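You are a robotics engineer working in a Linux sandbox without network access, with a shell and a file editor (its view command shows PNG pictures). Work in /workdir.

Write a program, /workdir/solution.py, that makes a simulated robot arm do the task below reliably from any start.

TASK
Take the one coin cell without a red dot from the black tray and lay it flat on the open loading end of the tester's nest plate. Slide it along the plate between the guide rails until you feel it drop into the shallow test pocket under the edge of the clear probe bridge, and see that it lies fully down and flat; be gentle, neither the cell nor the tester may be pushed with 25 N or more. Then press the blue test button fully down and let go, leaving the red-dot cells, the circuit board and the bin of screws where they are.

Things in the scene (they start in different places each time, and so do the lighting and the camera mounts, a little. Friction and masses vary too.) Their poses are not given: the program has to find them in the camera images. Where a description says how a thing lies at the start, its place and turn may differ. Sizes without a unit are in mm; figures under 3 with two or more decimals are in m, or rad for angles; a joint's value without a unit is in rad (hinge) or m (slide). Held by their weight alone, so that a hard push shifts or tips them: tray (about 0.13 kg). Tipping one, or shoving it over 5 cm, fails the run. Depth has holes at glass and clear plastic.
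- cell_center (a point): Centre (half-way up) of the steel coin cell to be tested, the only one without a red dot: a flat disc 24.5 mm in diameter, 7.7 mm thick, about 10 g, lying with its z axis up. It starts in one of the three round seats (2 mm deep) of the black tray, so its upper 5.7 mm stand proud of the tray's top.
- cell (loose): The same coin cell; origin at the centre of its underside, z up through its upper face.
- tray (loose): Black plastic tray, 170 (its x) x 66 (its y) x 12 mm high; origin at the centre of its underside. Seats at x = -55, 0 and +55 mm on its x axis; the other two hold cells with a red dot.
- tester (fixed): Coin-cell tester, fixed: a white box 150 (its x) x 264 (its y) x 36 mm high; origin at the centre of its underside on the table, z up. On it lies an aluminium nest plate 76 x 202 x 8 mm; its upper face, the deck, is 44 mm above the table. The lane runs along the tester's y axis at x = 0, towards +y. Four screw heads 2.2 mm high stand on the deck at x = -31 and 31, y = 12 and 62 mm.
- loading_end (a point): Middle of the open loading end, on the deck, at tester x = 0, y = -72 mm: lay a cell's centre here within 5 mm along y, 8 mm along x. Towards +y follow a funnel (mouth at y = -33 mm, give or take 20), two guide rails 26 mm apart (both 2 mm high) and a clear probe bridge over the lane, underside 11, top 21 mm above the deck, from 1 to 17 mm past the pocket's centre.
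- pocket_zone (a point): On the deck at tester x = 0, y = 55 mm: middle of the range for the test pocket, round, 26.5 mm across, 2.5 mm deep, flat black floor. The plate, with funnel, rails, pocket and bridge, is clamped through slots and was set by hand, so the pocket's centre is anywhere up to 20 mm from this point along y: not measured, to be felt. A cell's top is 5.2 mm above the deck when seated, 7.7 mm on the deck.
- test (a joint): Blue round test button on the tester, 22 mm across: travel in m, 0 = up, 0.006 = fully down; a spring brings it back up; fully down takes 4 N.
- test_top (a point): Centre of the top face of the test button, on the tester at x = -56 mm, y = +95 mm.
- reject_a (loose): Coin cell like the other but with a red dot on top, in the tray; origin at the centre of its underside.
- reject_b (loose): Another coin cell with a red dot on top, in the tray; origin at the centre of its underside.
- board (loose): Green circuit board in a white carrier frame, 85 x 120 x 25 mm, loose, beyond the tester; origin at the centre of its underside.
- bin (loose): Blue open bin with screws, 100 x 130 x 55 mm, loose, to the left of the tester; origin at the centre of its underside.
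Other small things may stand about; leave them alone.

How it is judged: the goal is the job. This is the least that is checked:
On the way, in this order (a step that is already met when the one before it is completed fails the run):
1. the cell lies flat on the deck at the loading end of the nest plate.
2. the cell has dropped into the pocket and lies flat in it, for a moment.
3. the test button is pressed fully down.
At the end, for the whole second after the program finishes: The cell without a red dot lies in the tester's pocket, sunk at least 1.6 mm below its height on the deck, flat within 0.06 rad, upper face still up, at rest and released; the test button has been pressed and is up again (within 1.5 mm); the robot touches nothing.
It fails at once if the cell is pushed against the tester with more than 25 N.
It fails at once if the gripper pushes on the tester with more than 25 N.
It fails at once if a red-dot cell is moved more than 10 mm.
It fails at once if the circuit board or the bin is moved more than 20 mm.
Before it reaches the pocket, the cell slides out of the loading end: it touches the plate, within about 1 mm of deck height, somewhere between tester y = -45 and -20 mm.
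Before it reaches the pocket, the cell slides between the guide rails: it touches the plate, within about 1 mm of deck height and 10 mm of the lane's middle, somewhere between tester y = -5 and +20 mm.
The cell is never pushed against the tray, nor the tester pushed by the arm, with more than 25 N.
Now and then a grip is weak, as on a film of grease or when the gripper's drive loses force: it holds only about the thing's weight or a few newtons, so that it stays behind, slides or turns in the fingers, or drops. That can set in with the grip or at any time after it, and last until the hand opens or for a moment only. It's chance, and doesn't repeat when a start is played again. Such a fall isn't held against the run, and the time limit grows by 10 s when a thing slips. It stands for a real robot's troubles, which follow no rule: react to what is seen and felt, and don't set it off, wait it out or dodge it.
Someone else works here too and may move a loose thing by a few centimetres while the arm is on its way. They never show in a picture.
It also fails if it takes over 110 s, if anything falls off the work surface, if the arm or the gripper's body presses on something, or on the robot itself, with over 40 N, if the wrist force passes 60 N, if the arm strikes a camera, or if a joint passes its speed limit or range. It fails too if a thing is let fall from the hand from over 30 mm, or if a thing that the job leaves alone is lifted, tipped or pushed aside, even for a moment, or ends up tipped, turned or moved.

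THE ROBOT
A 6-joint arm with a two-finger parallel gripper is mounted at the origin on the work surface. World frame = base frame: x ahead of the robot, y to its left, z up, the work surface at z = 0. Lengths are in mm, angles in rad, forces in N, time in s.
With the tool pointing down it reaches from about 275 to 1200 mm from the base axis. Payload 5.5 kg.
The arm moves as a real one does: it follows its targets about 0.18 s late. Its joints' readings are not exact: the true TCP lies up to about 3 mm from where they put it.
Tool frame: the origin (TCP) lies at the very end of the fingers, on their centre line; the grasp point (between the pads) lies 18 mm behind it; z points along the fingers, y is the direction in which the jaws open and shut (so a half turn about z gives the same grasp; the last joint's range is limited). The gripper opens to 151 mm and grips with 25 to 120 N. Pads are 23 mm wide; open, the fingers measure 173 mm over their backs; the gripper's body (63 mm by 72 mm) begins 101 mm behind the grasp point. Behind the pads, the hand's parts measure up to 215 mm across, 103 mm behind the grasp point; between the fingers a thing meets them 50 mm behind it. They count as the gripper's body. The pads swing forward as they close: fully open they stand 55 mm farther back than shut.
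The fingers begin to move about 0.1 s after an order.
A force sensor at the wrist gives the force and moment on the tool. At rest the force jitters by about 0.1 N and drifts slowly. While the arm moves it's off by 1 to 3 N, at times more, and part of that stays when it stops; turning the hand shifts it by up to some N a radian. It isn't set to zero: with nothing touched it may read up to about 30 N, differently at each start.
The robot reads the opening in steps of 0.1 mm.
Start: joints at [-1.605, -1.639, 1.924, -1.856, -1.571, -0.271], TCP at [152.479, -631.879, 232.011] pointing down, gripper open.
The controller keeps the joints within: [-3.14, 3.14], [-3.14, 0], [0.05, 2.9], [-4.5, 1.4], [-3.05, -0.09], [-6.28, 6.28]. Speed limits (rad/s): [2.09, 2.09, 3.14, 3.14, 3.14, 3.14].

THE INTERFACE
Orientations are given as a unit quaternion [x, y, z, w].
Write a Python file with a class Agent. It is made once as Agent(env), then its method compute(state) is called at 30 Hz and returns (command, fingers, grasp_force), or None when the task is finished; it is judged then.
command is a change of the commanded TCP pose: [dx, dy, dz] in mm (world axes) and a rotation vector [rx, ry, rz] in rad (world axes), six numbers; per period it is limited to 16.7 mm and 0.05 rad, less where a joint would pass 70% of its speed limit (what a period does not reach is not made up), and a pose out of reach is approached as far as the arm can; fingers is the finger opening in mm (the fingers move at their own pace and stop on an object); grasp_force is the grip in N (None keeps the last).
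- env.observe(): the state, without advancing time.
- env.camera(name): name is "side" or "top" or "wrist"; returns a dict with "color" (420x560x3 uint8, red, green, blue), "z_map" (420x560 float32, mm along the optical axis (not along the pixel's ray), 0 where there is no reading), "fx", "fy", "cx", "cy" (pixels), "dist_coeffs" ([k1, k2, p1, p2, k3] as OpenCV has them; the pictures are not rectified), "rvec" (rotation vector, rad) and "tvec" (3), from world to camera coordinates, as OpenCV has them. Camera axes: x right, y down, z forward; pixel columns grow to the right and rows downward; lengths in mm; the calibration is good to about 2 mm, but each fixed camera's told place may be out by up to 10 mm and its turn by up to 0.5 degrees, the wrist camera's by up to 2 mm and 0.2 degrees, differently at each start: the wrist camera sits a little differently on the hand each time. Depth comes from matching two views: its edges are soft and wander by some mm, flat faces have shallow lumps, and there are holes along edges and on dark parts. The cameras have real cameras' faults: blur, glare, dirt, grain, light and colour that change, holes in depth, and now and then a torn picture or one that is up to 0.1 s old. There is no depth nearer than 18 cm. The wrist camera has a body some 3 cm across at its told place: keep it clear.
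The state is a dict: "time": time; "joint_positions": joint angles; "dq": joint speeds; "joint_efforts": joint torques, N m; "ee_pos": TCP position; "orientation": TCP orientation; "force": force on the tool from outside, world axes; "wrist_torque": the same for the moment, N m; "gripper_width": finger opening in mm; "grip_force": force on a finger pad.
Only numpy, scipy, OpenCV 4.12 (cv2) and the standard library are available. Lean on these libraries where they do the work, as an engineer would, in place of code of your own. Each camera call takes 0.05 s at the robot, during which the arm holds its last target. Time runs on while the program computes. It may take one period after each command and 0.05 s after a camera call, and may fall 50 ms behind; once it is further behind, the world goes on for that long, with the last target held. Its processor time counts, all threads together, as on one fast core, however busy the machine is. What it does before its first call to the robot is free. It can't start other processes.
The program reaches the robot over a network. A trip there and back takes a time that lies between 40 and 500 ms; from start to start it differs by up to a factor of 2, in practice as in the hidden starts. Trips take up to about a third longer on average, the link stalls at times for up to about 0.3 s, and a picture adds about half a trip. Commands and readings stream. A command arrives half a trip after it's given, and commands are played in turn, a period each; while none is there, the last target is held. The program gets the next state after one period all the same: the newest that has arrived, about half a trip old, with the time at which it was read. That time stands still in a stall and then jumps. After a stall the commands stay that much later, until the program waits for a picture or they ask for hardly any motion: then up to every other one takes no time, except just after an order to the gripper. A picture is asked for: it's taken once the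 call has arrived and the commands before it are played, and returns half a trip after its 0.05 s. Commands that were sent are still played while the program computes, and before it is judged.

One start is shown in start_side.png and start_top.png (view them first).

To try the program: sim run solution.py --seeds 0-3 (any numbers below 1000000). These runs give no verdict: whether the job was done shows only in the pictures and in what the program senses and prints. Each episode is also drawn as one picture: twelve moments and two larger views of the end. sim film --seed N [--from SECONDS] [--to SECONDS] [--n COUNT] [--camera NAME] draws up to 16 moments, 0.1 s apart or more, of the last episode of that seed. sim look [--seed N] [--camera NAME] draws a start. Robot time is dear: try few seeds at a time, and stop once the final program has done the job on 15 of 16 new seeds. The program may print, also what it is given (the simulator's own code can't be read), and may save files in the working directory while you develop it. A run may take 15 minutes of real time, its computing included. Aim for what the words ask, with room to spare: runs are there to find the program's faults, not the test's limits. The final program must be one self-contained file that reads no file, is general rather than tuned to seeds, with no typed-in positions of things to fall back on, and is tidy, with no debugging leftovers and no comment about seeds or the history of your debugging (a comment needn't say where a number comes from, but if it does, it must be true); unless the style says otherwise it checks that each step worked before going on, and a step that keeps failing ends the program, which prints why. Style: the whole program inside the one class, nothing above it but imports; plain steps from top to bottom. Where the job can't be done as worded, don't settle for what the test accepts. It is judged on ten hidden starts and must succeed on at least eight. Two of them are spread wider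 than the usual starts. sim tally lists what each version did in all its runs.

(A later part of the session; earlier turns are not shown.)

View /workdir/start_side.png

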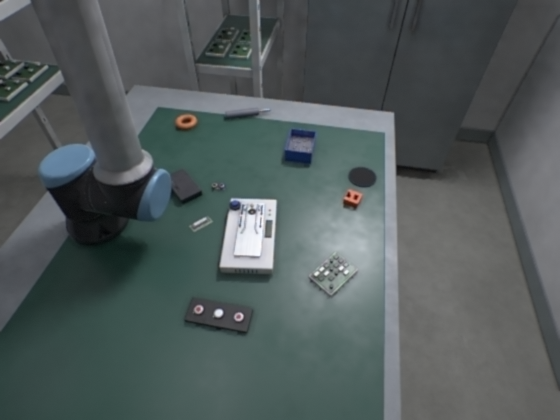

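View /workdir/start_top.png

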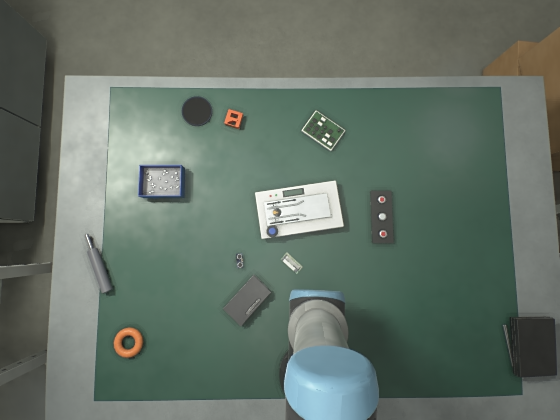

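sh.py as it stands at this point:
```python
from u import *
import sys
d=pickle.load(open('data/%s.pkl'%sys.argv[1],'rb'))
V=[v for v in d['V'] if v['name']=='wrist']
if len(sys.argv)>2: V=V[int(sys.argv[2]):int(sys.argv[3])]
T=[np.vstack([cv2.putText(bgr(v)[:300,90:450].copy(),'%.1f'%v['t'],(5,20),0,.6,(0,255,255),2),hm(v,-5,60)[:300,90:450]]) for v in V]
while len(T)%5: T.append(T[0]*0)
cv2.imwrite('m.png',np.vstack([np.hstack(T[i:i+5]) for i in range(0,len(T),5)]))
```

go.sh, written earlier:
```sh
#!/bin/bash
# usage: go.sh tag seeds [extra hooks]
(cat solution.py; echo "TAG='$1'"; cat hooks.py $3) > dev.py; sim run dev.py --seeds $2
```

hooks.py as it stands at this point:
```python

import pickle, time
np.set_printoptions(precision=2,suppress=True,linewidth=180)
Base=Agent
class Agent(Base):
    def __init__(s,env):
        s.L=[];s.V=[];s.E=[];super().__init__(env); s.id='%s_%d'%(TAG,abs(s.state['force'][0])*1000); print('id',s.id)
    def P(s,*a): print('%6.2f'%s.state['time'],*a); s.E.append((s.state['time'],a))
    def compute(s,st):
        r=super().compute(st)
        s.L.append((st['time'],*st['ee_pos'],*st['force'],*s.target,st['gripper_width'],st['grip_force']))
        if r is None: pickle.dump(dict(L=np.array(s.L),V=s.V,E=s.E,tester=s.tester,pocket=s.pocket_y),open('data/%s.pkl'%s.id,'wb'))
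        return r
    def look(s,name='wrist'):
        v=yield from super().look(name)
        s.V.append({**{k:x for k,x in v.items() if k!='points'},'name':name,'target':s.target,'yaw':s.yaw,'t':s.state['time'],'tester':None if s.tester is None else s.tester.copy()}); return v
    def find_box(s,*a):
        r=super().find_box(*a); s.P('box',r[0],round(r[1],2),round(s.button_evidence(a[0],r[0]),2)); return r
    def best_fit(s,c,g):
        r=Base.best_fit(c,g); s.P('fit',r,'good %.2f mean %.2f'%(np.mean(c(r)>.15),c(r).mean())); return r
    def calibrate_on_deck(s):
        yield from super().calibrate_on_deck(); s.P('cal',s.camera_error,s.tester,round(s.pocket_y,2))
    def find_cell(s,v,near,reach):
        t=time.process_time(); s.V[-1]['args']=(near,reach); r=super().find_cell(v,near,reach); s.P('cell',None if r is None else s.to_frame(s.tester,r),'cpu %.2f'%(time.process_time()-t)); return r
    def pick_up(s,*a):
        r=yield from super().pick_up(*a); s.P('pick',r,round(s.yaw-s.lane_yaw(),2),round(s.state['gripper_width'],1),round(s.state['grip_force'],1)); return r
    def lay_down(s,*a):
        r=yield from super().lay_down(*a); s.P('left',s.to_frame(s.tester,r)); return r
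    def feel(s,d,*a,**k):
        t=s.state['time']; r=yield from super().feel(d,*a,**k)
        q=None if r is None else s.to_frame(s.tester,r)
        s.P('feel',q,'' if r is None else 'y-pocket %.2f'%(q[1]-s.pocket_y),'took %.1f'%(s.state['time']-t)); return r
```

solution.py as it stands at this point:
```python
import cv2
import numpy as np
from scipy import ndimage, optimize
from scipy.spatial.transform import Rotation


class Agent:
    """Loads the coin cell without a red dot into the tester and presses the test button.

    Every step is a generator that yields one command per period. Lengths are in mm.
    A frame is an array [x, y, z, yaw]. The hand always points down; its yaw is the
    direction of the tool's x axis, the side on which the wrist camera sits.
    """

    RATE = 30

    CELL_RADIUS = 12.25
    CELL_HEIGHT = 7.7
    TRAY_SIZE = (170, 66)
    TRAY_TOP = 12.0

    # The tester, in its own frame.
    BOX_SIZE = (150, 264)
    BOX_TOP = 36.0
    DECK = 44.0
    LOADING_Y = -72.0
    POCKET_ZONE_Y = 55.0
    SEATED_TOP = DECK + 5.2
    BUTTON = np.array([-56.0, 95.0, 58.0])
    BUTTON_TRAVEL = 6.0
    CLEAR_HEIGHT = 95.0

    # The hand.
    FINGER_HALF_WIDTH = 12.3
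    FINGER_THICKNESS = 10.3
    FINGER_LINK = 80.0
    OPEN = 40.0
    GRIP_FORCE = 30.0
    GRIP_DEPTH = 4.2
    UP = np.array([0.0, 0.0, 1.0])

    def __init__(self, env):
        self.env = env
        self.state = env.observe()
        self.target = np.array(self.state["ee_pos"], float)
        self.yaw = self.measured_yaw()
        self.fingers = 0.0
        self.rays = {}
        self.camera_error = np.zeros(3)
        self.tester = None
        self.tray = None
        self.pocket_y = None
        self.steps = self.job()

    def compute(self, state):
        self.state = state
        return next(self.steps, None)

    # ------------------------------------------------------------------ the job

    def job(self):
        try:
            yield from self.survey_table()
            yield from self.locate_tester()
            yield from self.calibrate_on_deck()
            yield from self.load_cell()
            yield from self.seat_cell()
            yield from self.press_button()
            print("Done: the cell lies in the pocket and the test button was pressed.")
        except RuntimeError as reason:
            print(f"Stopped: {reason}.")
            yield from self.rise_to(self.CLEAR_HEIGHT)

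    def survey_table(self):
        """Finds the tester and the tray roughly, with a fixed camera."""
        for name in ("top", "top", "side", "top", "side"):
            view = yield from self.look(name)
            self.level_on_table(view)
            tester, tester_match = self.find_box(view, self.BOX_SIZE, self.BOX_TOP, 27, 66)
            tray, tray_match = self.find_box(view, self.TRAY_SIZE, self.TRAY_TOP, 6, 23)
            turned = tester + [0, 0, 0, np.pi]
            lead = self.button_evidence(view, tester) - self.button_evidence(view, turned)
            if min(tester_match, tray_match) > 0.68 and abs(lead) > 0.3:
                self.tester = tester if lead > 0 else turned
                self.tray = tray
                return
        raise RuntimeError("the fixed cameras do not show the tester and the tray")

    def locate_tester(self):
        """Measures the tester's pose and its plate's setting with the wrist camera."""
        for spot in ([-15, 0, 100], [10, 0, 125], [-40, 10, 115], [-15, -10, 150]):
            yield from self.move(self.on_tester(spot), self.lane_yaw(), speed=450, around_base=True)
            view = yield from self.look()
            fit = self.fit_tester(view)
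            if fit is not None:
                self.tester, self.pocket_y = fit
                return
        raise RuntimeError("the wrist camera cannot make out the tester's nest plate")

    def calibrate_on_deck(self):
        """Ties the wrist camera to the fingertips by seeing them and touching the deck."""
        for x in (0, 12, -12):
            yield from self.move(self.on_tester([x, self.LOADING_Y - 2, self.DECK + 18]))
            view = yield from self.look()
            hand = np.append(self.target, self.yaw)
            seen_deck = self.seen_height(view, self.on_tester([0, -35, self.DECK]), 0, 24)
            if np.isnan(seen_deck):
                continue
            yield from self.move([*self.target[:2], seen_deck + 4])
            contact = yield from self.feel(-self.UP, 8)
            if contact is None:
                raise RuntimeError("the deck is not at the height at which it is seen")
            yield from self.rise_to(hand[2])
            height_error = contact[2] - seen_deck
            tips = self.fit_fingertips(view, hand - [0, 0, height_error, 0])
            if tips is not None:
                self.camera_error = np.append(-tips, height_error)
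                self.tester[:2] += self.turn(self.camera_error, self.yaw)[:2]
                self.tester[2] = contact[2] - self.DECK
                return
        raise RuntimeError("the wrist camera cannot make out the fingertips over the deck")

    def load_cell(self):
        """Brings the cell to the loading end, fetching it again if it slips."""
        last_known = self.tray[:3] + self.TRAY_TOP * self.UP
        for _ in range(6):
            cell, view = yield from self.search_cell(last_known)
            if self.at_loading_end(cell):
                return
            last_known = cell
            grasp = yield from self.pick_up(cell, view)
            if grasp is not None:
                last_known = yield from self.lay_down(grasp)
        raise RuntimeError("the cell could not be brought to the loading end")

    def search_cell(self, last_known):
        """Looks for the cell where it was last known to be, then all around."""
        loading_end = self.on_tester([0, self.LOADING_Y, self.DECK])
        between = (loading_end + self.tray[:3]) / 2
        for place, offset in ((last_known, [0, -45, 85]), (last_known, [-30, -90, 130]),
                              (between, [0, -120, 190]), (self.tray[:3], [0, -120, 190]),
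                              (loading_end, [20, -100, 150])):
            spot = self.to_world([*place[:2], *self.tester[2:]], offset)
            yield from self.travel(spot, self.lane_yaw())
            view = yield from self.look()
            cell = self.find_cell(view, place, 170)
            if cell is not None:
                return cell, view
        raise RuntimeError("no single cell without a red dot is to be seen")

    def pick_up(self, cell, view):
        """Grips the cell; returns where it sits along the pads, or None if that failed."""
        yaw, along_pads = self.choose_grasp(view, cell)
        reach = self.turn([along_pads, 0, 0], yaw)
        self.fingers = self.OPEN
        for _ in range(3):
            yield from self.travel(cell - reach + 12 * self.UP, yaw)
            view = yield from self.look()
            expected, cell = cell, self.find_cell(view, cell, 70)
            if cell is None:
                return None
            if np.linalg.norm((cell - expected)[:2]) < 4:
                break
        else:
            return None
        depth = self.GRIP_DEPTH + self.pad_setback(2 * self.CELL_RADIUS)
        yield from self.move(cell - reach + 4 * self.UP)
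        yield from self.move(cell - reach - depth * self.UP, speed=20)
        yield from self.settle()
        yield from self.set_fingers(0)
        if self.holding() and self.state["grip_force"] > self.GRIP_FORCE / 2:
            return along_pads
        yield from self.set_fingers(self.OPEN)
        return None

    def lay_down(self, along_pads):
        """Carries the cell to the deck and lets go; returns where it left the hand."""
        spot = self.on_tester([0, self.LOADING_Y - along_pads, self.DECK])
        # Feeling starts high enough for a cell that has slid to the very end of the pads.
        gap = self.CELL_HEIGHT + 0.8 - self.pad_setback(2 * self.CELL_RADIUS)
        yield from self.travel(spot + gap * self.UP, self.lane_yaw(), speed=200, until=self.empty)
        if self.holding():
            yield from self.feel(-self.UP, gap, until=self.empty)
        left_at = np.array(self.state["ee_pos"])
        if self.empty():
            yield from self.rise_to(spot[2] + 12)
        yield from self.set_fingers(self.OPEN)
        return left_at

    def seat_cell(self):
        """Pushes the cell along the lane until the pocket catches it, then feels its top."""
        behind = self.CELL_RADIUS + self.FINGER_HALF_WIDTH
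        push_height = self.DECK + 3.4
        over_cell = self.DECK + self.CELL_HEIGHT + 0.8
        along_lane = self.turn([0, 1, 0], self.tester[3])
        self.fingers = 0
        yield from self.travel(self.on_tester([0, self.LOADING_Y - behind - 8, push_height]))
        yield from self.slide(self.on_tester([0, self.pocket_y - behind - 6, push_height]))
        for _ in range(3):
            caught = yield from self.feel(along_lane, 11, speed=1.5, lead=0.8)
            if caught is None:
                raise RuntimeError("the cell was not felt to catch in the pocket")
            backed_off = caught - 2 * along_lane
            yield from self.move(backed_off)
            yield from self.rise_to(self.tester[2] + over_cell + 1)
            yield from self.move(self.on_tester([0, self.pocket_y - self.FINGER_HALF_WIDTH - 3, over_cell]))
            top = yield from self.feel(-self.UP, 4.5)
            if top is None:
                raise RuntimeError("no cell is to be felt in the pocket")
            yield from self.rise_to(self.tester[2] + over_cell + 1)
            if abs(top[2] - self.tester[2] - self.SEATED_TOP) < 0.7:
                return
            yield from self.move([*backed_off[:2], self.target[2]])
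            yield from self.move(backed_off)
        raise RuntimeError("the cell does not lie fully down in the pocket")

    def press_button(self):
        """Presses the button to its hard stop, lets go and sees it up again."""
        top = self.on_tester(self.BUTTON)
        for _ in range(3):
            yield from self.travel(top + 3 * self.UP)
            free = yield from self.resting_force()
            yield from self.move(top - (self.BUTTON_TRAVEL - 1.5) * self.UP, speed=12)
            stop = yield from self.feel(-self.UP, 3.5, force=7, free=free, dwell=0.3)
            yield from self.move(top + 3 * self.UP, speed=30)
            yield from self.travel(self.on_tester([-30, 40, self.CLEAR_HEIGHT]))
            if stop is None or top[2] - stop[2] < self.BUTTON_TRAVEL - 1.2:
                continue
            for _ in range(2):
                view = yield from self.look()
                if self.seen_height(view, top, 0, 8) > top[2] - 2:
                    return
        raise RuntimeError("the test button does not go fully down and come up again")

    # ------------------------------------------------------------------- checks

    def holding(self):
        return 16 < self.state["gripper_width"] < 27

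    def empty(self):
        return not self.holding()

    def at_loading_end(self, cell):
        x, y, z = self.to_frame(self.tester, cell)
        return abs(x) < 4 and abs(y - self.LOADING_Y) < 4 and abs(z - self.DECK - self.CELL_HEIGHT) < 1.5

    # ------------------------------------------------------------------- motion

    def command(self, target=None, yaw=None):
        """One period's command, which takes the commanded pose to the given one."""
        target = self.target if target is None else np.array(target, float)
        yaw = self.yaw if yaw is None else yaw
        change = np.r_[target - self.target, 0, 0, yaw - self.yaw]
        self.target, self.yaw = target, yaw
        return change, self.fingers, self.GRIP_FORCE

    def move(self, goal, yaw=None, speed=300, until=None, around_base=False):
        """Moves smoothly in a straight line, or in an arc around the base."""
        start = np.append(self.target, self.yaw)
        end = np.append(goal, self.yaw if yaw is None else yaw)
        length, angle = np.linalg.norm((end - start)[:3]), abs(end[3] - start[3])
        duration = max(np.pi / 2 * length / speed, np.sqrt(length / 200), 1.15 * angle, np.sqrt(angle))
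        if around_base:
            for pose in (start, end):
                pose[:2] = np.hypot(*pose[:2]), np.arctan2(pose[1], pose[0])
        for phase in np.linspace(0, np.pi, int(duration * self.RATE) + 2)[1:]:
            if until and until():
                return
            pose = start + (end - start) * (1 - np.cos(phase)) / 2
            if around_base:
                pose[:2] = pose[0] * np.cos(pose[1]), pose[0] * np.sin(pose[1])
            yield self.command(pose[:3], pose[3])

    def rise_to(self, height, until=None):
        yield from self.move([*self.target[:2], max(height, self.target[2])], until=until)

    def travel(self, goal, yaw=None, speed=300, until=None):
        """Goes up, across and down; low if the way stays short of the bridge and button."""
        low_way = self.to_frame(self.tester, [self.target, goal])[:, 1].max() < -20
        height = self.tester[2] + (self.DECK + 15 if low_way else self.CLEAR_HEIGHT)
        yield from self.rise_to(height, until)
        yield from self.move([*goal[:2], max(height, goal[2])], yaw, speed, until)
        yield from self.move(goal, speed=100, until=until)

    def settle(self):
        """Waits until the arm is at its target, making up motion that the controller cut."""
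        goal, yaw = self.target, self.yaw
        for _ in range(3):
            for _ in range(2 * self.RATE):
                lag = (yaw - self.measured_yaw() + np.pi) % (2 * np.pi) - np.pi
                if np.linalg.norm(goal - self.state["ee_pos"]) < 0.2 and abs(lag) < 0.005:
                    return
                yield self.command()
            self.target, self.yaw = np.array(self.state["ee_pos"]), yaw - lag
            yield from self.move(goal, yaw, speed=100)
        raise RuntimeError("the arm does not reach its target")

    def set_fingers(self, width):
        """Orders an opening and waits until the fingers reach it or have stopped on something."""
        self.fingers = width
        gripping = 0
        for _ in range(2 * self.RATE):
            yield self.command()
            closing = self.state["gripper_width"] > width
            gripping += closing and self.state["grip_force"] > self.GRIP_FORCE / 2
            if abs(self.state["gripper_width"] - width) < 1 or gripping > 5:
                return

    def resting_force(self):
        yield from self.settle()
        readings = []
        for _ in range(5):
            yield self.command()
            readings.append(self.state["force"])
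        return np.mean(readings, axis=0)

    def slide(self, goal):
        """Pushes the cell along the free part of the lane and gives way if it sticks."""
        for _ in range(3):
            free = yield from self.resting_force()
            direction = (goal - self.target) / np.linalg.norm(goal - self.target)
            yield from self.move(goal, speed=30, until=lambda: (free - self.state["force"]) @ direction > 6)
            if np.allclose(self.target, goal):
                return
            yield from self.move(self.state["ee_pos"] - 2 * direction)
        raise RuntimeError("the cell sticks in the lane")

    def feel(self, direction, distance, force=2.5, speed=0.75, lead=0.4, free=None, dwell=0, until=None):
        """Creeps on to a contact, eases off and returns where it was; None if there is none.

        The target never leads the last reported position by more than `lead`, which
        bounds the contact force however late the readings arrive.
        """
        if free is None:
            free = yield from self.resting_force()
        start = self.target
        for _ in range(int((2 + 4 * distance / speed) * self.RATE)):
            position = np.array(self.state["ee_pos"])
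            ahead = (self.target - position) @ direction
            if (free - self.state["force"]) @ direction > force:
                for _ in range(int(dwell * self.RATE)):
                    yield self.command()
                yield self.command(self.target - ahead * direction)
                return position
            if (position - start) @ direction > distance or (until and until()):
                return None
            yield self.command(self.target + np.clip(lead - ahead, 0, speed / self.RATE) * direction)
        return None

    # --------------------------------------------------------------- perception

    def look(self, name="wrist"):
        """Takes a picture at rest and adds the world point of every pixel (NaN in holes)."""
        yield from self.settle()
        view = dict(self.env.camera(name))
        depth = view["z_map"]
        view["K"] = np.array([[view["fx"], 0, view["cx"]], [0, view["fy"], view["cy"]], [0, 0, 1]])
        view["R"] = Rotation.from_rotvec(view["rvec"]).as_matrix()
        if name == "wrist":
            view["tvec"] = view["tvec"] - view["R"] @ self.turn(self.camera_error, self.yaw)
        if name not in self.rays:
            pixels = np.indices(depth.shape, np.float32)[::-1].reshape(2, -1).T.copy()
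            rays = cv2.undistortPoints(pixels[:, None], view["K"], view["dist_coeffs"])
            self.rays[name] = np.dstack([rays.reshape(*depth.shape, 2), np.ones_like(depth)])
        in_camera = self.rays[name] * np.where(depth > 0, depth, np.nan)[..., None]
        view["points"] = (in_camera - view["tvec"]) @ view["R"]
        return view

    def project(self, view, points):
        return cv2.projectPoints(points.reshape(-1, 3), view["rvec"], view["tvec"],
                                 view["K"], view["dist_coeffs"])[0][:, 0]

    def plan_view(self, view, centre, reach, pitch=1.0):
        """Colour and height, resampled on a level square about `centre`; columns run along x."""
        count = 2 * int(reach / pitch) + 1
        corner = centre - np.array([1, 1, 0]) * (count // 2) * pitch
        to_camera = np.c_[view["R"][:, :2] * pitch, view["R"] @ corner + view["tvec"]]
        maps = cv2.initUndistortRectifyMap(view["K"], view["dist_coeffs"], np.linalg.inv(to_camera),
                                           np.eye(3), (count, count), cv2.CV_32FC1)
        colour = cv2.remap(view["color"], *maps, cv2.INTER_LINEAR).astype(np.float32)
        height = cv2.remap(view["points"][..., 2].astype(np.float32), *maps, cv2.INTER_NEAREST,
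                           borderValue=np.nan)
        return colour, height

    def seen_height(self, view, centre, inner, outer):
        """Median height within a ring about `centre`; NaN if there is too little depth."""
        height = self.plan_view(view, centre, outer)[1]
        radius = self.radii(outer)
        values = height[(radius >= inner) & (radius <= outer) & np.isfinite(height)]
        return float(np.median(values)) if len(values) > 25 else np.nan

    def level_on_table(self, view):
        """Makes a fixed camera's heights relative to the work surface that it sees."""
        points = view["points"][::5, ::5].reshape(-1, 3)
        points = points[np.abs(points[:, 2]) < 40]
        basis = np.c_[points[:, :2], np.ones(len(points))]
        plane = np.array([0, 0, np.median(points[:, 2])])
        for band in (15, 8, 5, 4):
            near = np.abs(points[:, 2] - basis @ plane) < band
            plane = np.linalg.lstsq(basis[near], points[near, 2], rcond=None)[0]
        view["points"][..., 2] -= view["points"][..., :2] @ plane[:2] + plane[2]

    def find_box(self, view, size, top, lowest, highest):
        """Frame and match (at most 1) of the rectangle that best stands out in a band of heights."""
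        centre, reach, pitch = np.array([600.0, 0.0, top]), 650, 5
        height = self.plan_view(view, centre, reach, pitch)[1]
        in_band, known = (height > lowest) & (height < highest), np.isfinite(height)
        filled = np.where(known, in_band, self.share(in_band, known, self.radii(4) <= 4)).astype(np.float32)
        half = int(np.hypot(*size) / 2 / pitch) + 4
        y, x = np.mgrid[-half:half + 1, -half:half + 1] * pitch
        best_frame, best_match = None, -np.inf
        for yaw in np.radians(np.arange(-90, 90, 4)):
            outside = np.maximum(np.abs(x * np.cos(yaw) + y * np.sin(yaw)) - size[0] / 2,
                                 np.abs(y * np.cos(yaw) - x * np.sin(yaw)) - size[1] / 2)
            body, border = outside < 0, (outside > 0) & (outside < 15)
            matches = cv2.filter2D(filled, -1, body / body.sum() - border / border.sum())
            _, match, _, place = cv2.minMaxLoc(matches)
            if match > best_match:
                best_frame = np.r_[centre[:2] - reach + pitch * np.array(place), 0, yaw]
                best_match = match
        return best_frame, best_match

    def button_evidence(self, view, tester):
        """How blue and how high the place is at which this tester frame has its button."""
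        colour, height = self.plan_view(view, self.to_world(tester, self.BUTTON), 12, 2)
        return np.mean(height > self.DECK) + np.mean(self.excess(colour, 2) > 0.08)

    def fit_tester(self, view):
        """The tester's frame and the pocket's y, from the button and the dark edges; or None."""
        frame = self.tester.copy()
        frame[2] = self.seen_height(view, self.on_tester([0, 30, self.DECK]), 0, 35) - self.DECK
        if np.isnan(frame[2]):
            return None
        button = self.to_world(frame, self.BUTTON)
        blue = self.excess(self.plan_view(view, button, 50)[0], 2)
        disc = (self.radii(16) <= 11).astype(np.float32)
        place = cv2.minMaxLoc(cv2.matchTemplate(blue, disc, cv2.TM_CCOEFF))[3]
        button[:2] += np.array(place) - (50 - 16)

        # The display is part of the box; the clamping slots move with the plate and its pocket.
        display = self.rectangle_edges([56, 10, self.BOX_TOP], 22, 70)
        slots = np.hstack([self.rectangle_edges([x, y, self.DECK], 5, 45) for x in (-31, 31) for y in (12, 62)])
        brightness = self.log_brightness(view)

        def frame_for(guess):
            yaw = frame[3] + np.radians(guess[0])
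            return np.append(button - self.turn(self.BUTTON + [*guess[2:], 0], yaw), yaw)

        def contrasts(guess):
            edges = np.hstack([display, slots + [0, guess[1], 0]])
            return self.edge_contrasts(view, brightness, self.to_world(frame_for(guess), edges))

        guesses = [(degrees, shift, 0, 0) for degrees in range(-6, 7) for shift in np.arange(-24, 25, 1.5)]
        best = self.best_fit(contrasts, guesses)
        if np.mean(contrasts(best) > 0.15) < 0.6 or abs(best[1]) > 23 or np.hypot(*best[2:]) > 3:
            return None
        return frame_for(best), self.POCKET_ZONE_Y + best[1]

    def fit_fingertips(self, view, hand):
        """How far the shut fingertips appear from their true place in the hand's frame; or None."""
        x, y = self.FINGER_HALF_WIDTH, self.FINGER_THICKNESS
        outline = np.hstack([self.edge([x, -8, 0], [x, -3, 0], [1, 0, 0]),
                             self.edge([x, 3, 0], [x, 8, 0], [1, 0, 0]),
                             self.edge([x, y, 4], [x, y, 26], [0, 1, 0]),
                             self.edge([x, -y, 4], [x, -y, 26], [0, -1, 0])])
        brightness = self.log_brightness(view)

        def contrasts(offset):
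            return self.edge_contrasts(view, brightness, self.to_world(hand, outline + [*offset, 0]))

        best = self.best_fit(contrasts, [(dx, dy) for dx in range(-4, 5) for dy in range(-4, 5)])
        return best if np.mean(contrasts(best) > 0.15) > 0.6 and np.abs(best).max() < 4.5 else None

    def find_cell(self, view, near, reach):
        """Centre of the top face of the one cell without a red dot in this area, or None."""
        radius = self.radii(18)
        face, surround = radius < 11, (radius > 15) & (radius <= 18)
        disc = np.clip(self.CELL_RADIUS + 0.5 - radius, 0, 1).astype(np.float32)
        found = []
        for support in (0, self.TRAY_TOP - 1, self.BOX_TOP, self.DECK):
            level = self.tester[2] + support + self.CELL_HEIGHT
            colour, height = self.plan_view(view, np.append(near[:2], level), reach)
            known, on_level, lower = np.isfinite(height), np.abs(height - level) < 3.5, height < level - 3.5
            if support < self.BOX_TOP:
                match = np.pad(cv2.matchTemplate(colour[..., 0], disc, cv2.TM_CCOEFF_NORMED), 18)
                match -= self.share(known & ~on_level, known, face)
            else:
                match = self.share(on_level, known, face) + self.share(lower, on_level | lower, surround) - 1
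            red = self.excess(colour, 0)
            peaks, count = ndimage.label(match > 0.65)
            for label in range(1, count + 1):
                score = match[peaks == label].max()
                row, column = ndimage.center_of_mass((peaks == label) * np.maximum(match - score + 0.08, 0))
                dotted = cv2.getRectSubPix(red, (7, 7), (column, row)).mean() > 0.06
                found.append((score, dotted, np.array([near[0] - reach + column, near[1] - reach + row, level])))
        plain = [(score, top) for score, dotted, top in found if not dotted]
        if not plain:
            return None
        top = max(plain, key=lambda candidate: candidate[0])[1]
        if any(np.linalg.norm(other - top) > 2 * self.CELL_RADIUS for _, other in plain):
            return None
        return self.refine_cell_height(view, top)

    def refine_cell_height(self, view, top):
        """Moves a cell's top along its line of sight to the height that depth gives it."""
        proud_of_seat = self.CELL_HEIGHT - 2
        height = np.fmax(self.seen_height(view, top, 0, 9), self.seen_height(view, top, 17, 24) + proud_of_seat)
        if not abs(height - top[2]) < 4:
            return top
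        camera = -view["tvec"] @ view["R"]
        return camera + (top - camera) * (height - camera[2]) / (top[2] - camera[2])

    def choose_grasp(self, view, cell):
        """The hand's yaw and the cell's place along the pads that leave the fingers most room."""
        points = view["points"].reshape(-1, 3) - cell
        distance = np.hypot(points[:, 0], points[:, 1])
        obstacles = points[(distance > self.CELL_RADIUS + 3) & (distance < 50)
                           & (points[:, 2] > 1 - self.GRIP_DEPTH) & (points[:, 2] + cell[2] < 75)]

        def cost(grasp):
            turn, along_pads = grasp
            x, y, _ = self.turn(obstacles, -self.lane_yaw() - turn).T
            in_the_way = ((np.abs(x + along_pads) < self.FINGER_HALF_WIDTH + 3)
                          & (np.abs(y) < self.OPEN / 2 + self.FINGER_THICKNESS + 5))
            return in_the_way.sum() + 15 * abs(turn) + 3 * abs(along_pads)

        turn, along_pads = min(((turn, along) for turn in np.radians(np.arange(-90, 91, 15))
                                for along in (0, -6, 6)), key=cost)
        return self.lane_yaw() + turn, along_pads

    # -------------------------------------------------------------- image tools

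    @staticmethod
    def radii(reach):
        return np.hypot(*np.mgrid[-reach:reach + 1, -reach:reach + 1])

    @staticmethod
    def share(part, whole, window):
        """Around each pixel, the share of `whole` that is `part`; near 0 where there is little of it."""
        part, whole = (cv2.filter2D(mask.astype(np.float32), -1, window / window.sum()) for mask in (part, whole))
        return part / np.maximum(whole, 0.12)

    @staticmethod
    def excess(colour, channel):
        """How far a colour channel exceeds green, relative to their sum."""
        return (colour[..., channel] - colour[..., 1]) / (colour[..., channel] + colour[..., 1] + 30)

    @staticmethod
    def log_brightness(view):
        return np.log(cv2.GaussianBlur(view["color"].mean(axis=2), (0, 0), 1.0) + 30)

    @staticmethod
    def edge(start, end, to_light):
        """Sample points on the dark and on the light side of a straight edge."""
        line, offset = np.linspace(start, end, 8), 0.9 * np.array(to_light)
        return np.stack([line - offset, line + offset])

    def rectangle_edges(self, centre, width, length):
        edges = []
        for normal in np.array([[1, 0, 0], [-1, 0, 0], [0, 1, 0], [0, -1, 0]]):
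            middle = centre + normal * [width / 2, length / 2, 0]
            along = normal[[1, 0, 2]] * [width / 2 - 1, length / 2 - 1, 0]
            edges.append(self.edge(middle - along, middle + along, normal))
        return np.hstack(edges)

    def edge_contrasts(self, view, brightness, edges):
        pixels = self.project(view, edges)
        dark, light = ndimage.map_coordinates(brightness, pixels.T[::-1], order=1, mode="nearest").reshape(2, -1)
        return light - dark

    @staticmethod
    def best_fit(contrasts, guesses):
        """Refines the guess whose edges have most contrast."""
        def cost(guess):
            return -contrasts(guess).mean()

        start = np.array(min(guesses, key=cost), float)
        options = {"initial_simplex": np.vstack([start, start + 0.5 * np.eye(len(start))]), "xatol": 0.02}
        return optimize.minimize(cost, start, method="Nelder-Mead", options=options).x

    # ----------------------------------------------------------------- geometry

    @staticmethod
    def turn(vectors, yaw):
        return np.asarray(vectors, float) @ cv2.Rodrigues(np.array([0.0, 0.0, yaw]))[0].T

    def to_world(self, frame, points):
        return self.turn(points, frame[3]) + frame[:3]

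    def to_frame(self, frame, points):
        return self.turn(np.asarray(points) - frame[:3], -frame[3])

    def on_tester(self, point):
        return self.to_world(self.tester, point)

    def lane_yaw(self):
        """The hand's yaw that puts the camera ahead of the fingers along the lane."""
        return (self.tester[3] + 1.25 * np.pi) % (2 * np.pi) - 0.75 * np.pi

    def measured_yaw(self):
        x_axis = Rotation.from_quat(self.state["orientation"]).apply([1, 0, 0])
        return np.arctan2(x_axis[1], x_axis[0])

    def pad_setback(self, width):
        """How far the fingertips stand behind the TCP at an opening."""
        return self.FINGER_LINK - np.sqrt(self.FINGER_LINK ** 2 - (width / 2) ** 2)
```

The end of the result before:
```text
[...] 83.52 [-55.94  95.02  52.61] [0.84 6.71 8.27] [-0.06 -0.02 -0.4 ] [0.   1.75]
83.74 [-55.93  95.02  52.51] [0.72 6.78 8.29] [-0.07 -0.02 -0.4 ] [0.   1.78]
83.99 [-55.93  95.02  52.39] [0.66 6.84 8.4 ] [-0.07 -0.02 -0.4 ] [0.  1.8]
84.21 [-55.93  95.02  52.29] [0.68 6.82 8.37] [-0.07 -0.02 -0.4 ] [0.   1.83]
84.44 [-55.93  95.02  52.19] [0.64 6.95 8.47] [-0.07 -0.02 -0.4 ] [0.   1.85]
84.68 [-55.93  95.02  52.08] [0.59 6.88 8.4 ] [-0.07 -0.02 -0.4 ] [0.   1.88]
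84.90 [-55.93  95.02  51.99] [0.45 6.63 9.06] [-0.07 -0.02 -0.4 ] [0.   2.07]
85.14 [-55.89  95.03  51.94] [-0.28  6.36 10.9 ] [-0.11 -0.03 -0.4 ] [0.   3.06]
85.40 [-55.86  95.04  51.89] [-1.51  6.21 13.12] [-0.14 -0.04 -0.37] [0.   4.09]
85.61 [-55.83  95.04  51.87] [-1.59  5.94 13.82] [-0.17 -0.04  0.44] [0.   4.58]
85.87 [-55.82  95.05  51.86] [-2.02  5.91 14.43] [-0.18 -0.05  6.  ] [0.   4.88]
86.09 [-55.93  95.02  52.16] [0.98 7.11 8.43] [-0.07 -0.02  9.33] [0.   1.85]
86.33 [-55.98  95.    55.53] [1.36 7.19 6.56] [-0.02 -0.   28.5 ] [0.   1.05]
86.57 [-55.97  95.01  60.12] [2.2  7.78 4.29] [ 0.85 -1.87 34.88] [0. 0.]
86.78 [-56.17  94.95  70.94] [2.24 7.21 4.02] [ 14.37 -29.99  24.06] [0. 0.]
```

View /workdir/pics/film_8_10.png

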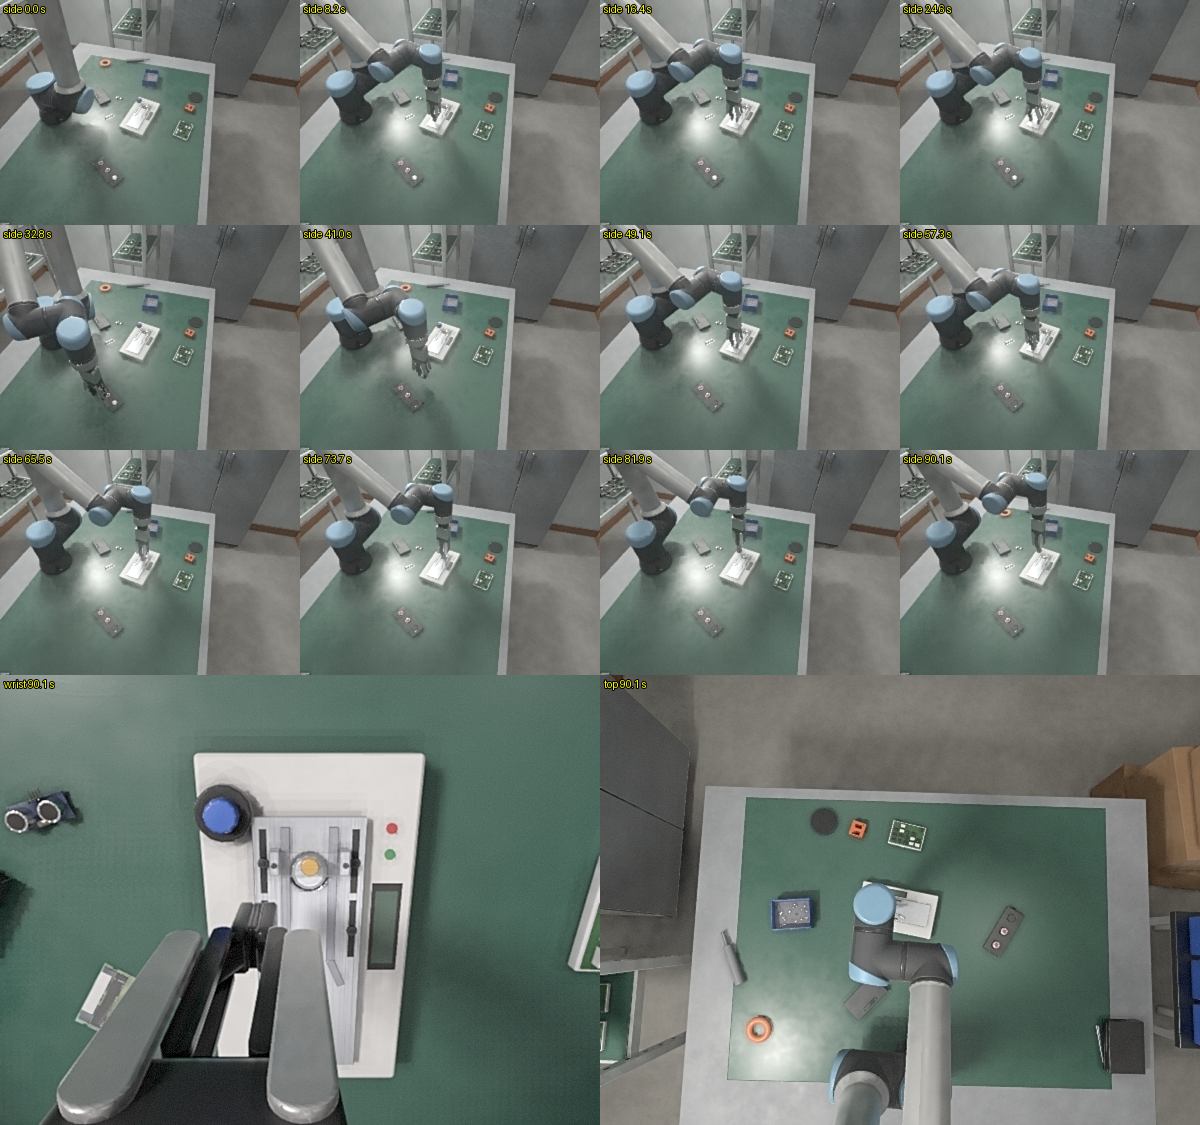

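```bash
cd /workdir; python3 - <<'E'
s=open('solution.py').read()
def rep(a,b):
    global s
    assert s.count(a)==1,a
    s=s.replace(a,b)
def block(start,end,new):
    global s
    i=s.index(start);j=s.index(end,i); s=s[:i]+new+s[j:]
rep("GRIP_FORCE = 30.0","GRIP_FORCE = 25.0")
rep("        self.pocket_y = None\n","        self.pocket_y = None\n        self.tall_points = None\n        self.told_apart = False\n")
rep("""> 0.68 and abs(lead) > 0.3:
                self.tester = tester if lead > 0 else turned
                self.tray = tray
""","""> 0.62 and abs(lead) > 0.3:
                self.tester = tester if lead > 0 else turned
                self.tray = tray
                heights = view["points"][..., 2]
                self.tall_points = view["points"][(heights > self.DECK + 6) & (heights < 200)]
""")
block("    def load_cell","    def search_cell",'''    def load_cell(self):
        """Brings the cell to the loading end, fetching it again if it slips."""
        last_known = self.tray[:3] + self.TRAY_TOP * self.UP
        for _ in range(5):
            cell, view = yield from self.search_cell(last_known)
            if self.at_loading_end(cell):
                return
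            yaw, along_pads = self.choose_grasp(view, cell)
            gripped = yield from self.pick_up(cell, yaw, along_pads)
            if gripped and (yield from self.lay_down(along_pads)):
                return
            last_known = np.array(self.state["ee_pos"])
        raise RuntimeError("the cell could not be brought to the loading end")

''')
block("    def pick_up","    def press_button",'''    def pick_up(self, cell, yaw, along_pads):
        """Looks again from just above the cell, in case it was moved, and grips it; True if firmly."""
        offset = self.turn([along_pads, 0, 0], yaw)
        self.fingers = self.OPEN
        for _ in range(3):
            yield from self.travel(cell - offset + 12 * self.UP, yaw)
            view = yield from self.look()
            expected, cell = cell, self.find_cell(view, cell, 70)
            if cell is None:
                return False
            if np.linalg.norm((cell - expected)[:2]) < 4:
                break
        else:
            return False
        yield from self.move(cell - offset + 4 * self.UP)
        yield from self.move(cell - offset - self.GRIP_DEPTH * self.UP, speed=20)
        yield from self.settle()
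        yield from self.set_fingers(0)
        if self.holding() and self.state["grip_force"] > self.GRIP_FORCE / 2:
            return True
        yield from self.set_fingers(self.OPEN)
        return False

    def lay_down(self, along_pads):
        """Carries the cell to the deck and lets go; True if it was felt to land flat there."""
        spot = self.on_tester([0, self.LOADING_Y - along_pads, self.DECK])
        # Feeling starts high enough for a cell that has slid to the very end of the pads.
        gap = self.CELL_HEIGHT + 0.2
        yield from self.travel(spot + gap * self.UP, self.lane_yaw(), speed=200, until=self.empty)
        contact = None
        if self.holding():
            contact = yield from self.feel(-self.UP, gap - 1, lead=0.55, until=self.empty)
        if self.empty():
            yield from self.rise_to(self.target[2] + 3)
            yield from self.set_fingers(self.OPEN)
            return False
        yield from self.set_fingers(self.OPEN)
        expected = spot[2] + self.CELL_HEIGHT - self.GRIP_DEPTH
        return contact is not None and abs(contact[2] - expected) < 1

    def seat_cell(self):
        """Pushes the cell along the lane until the pocket catches it, then feels that it is down."""
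        behind = self.CELL_RADIUS + self.FINGER_HALF_WIDTH
        along_lane = self.turn([0, 1, 0], self.tester[3])
        # The shut fingertips pass above the rails but below the top of a seated cell.
        push_height = self.DECK + 3.4
        # From here they come down on the part of the cell that the bridge leaves free.
        over_cell = self.on_tester([0, self.pocket_y - self.FINGER_HALF_WIDTH - 3,
                                    self.DECK + self.CELL_HEIGHT + 0.6])
        yield from self.rise_to(over_cell[2] + 8)
        yield from self.settle()
        self.fingers = 0
        yield from self.travel(self.on_tester([0, self.LOADING_Y - behind - 8, push_height]))
        yield from self.slide(self.on_tester([0, self.pocket_y - behind - 6, push_height]))
        for _ in range(3):
            caught = yield from self.feel(along_lane, 10, lead=1.5)
            if caught is None:
                raise RuntimeError("the cell was not felt to catch in the pocket")
            backed_off = caught - 2 * along_lane
            yield from self.move(backed_off)
            yield from self.hop(over_cell, over_cell[2] + 3)
            top = yield from self.feel(-self.UP, 4.3, lead=0.55)
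            if top is None:
                raise RuntimeError("no cell is to be felt in the pocket")
            if abs(top[2] - self.tester[2] - self.SEATED_TOP) < 0.7:
                return
            yield from self.hop(backed_off, over_cell[2] + 3)
        raise RuntimeError("the cell does not lie fully down in the pocket")

''')
rep("    FINGER_LINK = 80.0\n","")
rep("    GRIP_DEPTH = 4.2\n","    GRIP_DEPTH = 5.1  # TCP below the cell's top; the parted fingertips end about 1 mm higher\n")
s=s[:s.index("\n    def pad_setback")]
rep("""        return 16 < self.state""","""        \"\"\"Whether the fingers are parted by the cell; under load they read a few mm less than it.\"\"\"
        return 16 < self.state""")
rep("(self.BUTTON_TRAVEL - 1.5)","(self.BUTTON_TRAVEL - 1.2)")
rep("top[2] - stop[2] < self.BUTTON_TRAVEL - 1.2","top[2] - stop[2] < self.BUTTON_TRAVEL - 1")
block("    def travel","    def settle",'''    def hop(self, goal, height, yaw=None, speed=300, until=None):
        """Goes up to at least this height, across, and down to the goal."""
        yield from self.rise_to(height, until)
        yield from self.move([*goal[:2], max(height, goal[2])], yaw, speed, until)
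        yield from self.move(goal, speed=100, until=until)

    def travel(self, goal, yaw=None, speed=300, until=None):
        """Hops to the goal, no higher than the tester and other things on the way require."""
        short_of_bridge = self.to_frame(self.tester, [self.target, goal])[:, 1].max() < -20
        height = self.DECK + 15 if short_of_bridge else self.CLEAR_HEIGHT
        way = KDTree(np.linspace(self.target[:2], goal[:2], 20))
        on_the_way = self.tall_points[way.query(self.tall_points[:, :2])[0] < 40, 2]
        if len(on_the_way) > 20:
            height = max(height, np.percentile(on_the_way, 90) + 15)
        yield from self.hop(goal, self.tester[2] + height, yaw, speed, until)

''')
rep("from scipy.spatial.transform","from scipy.spatial import KDTree\nfrom scipy.spatial.transform")
rep("def feel(self, direction, distance, force=2.5, speed=0.75, lead=0.4, free=None","def feel(self, direction, distance, lead=0.45, force=2.5, free=None")
rep("        start = self.target\n        for _ in range(int((2","        start, speed = self.target, 1.9 * lead\n        for _ in range(int((2")
block("    def find_cell","    def refine_cell_height",'''    def find_cell(self, view, near, reach):
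        """Centre of the top face of the one cell without a red dot in this area, or None."""
        discs = [disc for support in (0, self.TRAY_TOP - 1, self.BOX_TOP, self.DECK)
                 for disc in self.find_discs(view, near, reach, support)]
        distinct = []
        for match, dotted, top in sorted(discs, key=lambda disc: -disc[0]):
            if all(np.linalg.norm((top - other)[:2]) > 20 for _, _, other in distinct):
                distinct.append((match, dotted, top))
        plain = [(match, top) for match, dotted, top in distinct if not dotted]
        # Glare can hide a dot, so the first choice is made only with both dots in sight.
        if not plain or (not self.told_apart and len(distinct) - len(plain) < 2):
            return None
        if len(plain) > 1 and plain[1][0] > plain[0][0] - 0.1:
            return None
        self.told_apart = True
        return self.refine_cell_height(view, plain[0][1])

    def find_discs(self, view, near, reach, support):
        """Match, red dot and top centre of each cell-like disc that lies at this height."""
        centre = np.append(near[:2], self.tester[2] + support + self.CELL_HEIGHT)
        colour, height = self.plan_view(view, centre, reach)
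        rows, columns = np.indices(height.shape) - reach
        radius = self.radii(20)
        face, surround = radius < 11, (radius > 14.5) & (radius <= 20)
        known, level, lower = np.isfinite(height), np.abs(height - centre[2]) < 3.5, height < centre[2] - 3.5
        stands_free = self.share(lower, level | lower, surround)
        match = self.share(level, known, face) + stands_free - 1
        if support < self.BOX_TOP:
            # On the dark mat and tray the steel shows as a bright disc, even where it has no depth.
            disc = np.clip(self.CELL_RADIUS + 0.5 - self.radii(17), 0, 1).astype(np.float32)
            bright = np.pad(cv2.matchTemplate(colour[..., 0], disc, cv2.TM_CCOEFF_NORMED), 17)
            supported = self.share(np.abs(height - centre[2] + self.CELL_HEIGHT) < 4, known, surround) > 0.3
            match = supported * np.maximum(match - 0.15, bright - self.share(known & ~level, known, face))
        ground = self.tester_height(centre + np.dstack([columns, rows, 0 * rows]))
        match *= ground == (support if support >= self.BOX_TOP else 0)

        red = self.excess(colour, 0)
        peaks, count = ndimage.label(match > 0.65)
        discs = []
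        for label in range(1, count + 1):
            best = match[peaks == label].max()
            weights = (peaks == label) * np.maximum(match - best + 0.08, 0)
            x, y = np.average(columns, weights=weights), np.average(rows, weights=weights)
            distance = np.hypot(columns - x, rows - y)
            dotted = np.median(red[distance < 5]) - np.median(red[np.abs(distance - 10.5) < 1]) > 0.05
            discs.append((best, dotted, centre + [x, y, 0]))
        return discs

''')
rep('''    def lane_yaw(self):''','''    def tester_height(self, points):
        """Height of the nest plate, of the box or of the table beneath these world points."""
        x, y, _ = np.moveaxis(self.to_frame(self.tester, points), -1, 0)
        on_plate = (np.abs(x) < 38) & (y > self.pocket_y - 165) & (y < self.pocket_y + 37)
        on_box = (np.abs(x) < self.BOX_SIZE[0] / 2) & (np.abs(y) < self.BOX_SIZE[1] / 2)
        return np.select([on_plate, on_box], [self.DECK, self.BOX_TOP], 0)

    def lane_yaw(self):''')
open('solution.py','w').write(s)
h=open('hooks.py').read()
h=h.replace("s.P('left',s.to_frame(s.tester,r))","s.P('laid',r,s.to_frame(s.tester,s.state['ee_pos']))")
h+='''    def find_discs(s,*a):
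        r=super().find_discs(*a)
        if r: s.P('  discs',a[3],[(round(float(m),2),bool(d)) for m,d,t in r])
        return r
'''
open('hooks.py','w').write(h)
E
cat > h2.py <<'E'
B2=Agent
class Agent(B2):
    def lay_down(s,a):
        yield from super().lay_down(a)
        return False
E
./go.sh b 0-2 h2.py;  python3 sh.py b_2421
```

View /workdir/m.png

```text
seed 0: ran (64.69 s, 0.6 s of it while the program computed)
  peaks (forces smoothed over 0.04 s; joint_speed as a share of its limit): {'wrist_N': 11.22, 'joint_speed': 0.35}
  printed:
    id b_2421
      0.00 box [580.    90.     0.    -0.24] 0.93 0.85
      0.00 box [ 585.   -250.      0.     -0.03] 0.79 0.0
      4.48 fit [-0.18 12.31  1.7  -0.81] good 1.00 mean 0.43
     14.89 feel [  0.05 -74.    42.52] y-pocket -141.31 took 7.6
     15.22 fit [-1.22 -2.41] good 1.00 mean 0.38
     15.22 cal [ 1.22  2.41 -1.09] [577.18  89.86   0.76  -0.25] 67.31
     17.64   discs 11.0 [(0.9, True), (0.84, True), (0.91, False)]
     17.64 cell [  33.45 -335.4    17.93] cpu 0.13
     20.12   discs 11.0 [(0.85, True), (0.89, False)]
     20.12 cell [  33.52 -335.92   17.66] cpu 0.03
     22.96 pick True 0.0 21.5 24.7
     32.20 feel [  0.01 -72.    47.24] y-pocket -139.31 took 6.5
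     32.72 laid True [  0.02 -72.    47.21]
     34.30   discs 44.0 [(1.0, False)]
     34.30 cell [  0.31 -72.38  52.12] cpu 0.13
     47.73 feel [ 0.03 43.67 47.41] y-pocket -23.64 took 3.7
     53.14 feel [ 0.16 52.03 49.15] y-pocket -15.28 took 4.7
     60.42 feel [-55.87  95.04  51.91] y-pocket 27.72 took 3.7
    Done: the cell lies in the pocket and the test button was pressed.
seed 1: ran (63.85 s, 0.72 s of it while the program computed)
  peaks (forces smoothed over 0.04 s; joint_speed as a share of its limit): {'wrist_N': 11.75, 'joint_speed': 0.33}
  printed:
    id b_583
      0.00 box [550.   180.     0.     0.24] 0.93 1.46
      0.00 box [555.   -65.     0.    -0.17] 0.78 0.01
      4.88 fit [-1.42 -7.4   0.76  0.36] good 0.90 mean 0.46
     14.44 feel [  0.04 -74.01  42.93] y-pocket -121.60 took 7.0
     14.78 fit [-0.67 -0.89] good 1.00 mean 0.40
     14.78 cal [ 0.67  0.89 -0.86] [558.33 170.02   0.73   0.22] 47.6
     16.63   discs 11.0 [(0.9, True), (0.89, False), (0.87, True)]
     16.63 cell [ -48.83 -241.37   17.61] cpu 0.13
     18.80   discs 11.0 [(0.81, False), (0.89, False), (0.85, True)]
     18.80 cell None cpu 0.03
     18.80 pick False 0.0 40.0 0.0
     20.82   discs 11.0 [(0.9, True), (0.9, False), (0.88, True)]
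     20.82 cell [ -48.92 -241.22   17.77] cpu 0.13
     23.03   discs 11.0 [(0.89, False), (0.85, True)]
     23.03 cell [ -48.95 -241.11   17.45] cpu 0.03
     25.52 pick True 0.0 21.5 24.7
     33.98 feel [  0.12 -72.04  46.77] y-pocket -119.64 took 6.3
     34.44 laid True [  0.02 -72.    46.7 ]
     35.94   discs 44.0 [(1.0, False)]
     35.94 cell [ -0.16 -72.62  51.72] cpu 0.13
     48.02 feel [ 0.08 24.13 47.47] y-pocket -23.46 took 3.7
     53.02 feel [ 0.12 32.28 49.2 ] y-pocket -15.32 took 4.3
     59.85 feel [-55.87  95.01  51.97] y-pocket 47.41 took 3.3
    Done: the cell lies in the pocket and the test button was pressed.
seed 2: ran (63.48 s, 0.6 s of it while the program computed)
  peaks (forces smoothed over 0.04 s; joint_speed as a share of its limit): {'wrist_N': 11.05, 'joint_speed': 0.37}
  printed:
    id b_183
      0.00 box [565.   220.     0.    -0.24] 0.89 1.72
      0.00 box [ 605.   -270.      0.     -0.17] 0.81 0.0
      6.60 fit [1.9  4.05 0.95 0.03] good 0.98 mean 0.46
     14.11 feel [  0.03 -74.    44.78] y-pocket -133.05 took 5.0
     14.41 fit [-1.86 -2.27] good 1.00 mean 0.25
     14.41 cal [1.86 2.27 0.86] [559.8  221.62   0.76  -0.21] 59.05
     17.57   discs 11.0 [(0.92, True), (0.92, True), (0.91, False)]
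     17.57 cell [  83.89 -475.21   17.28] cpu 0.14
     20.04   discs 11.0 [(0.85, True), (0.91, False)]
     20.04 cell [  83.39 -475.85   17.48] cpu 0.03
     22.54 pick True 0.0 21.5 24.7
     32.93 feel [  0.12 -71.98  46.84] y-pocket -131.02 took 6.6
     33.41 laid True [  0.01 -71.99  46.77]
     34.93   discs 44.0 [(1.0, False)]
     34.93 cell [  0.47 -71.97  51.87] cpu 0.13
     47.39 feel [-0.05 35.12 47.35] y-pocket -23.93 took 3.6
     52.40 feel [ 0.08 43.77 49.15] y-pocket -15.28 took 4.3
     59.40 feel [-55.89  95.06  51.88] y-pocket 36.01 took 3.5
    Done: the cell lies in the pocket and the test button was pressed.
seed 0 drawn, picture: /workdir/pics/film_11_0.png
seed 1 drawn, picture: /workdir/pics/film_11_1.png
seed 2 drawn, picture: /workdir/pics/film_11_2.png
3 run
```

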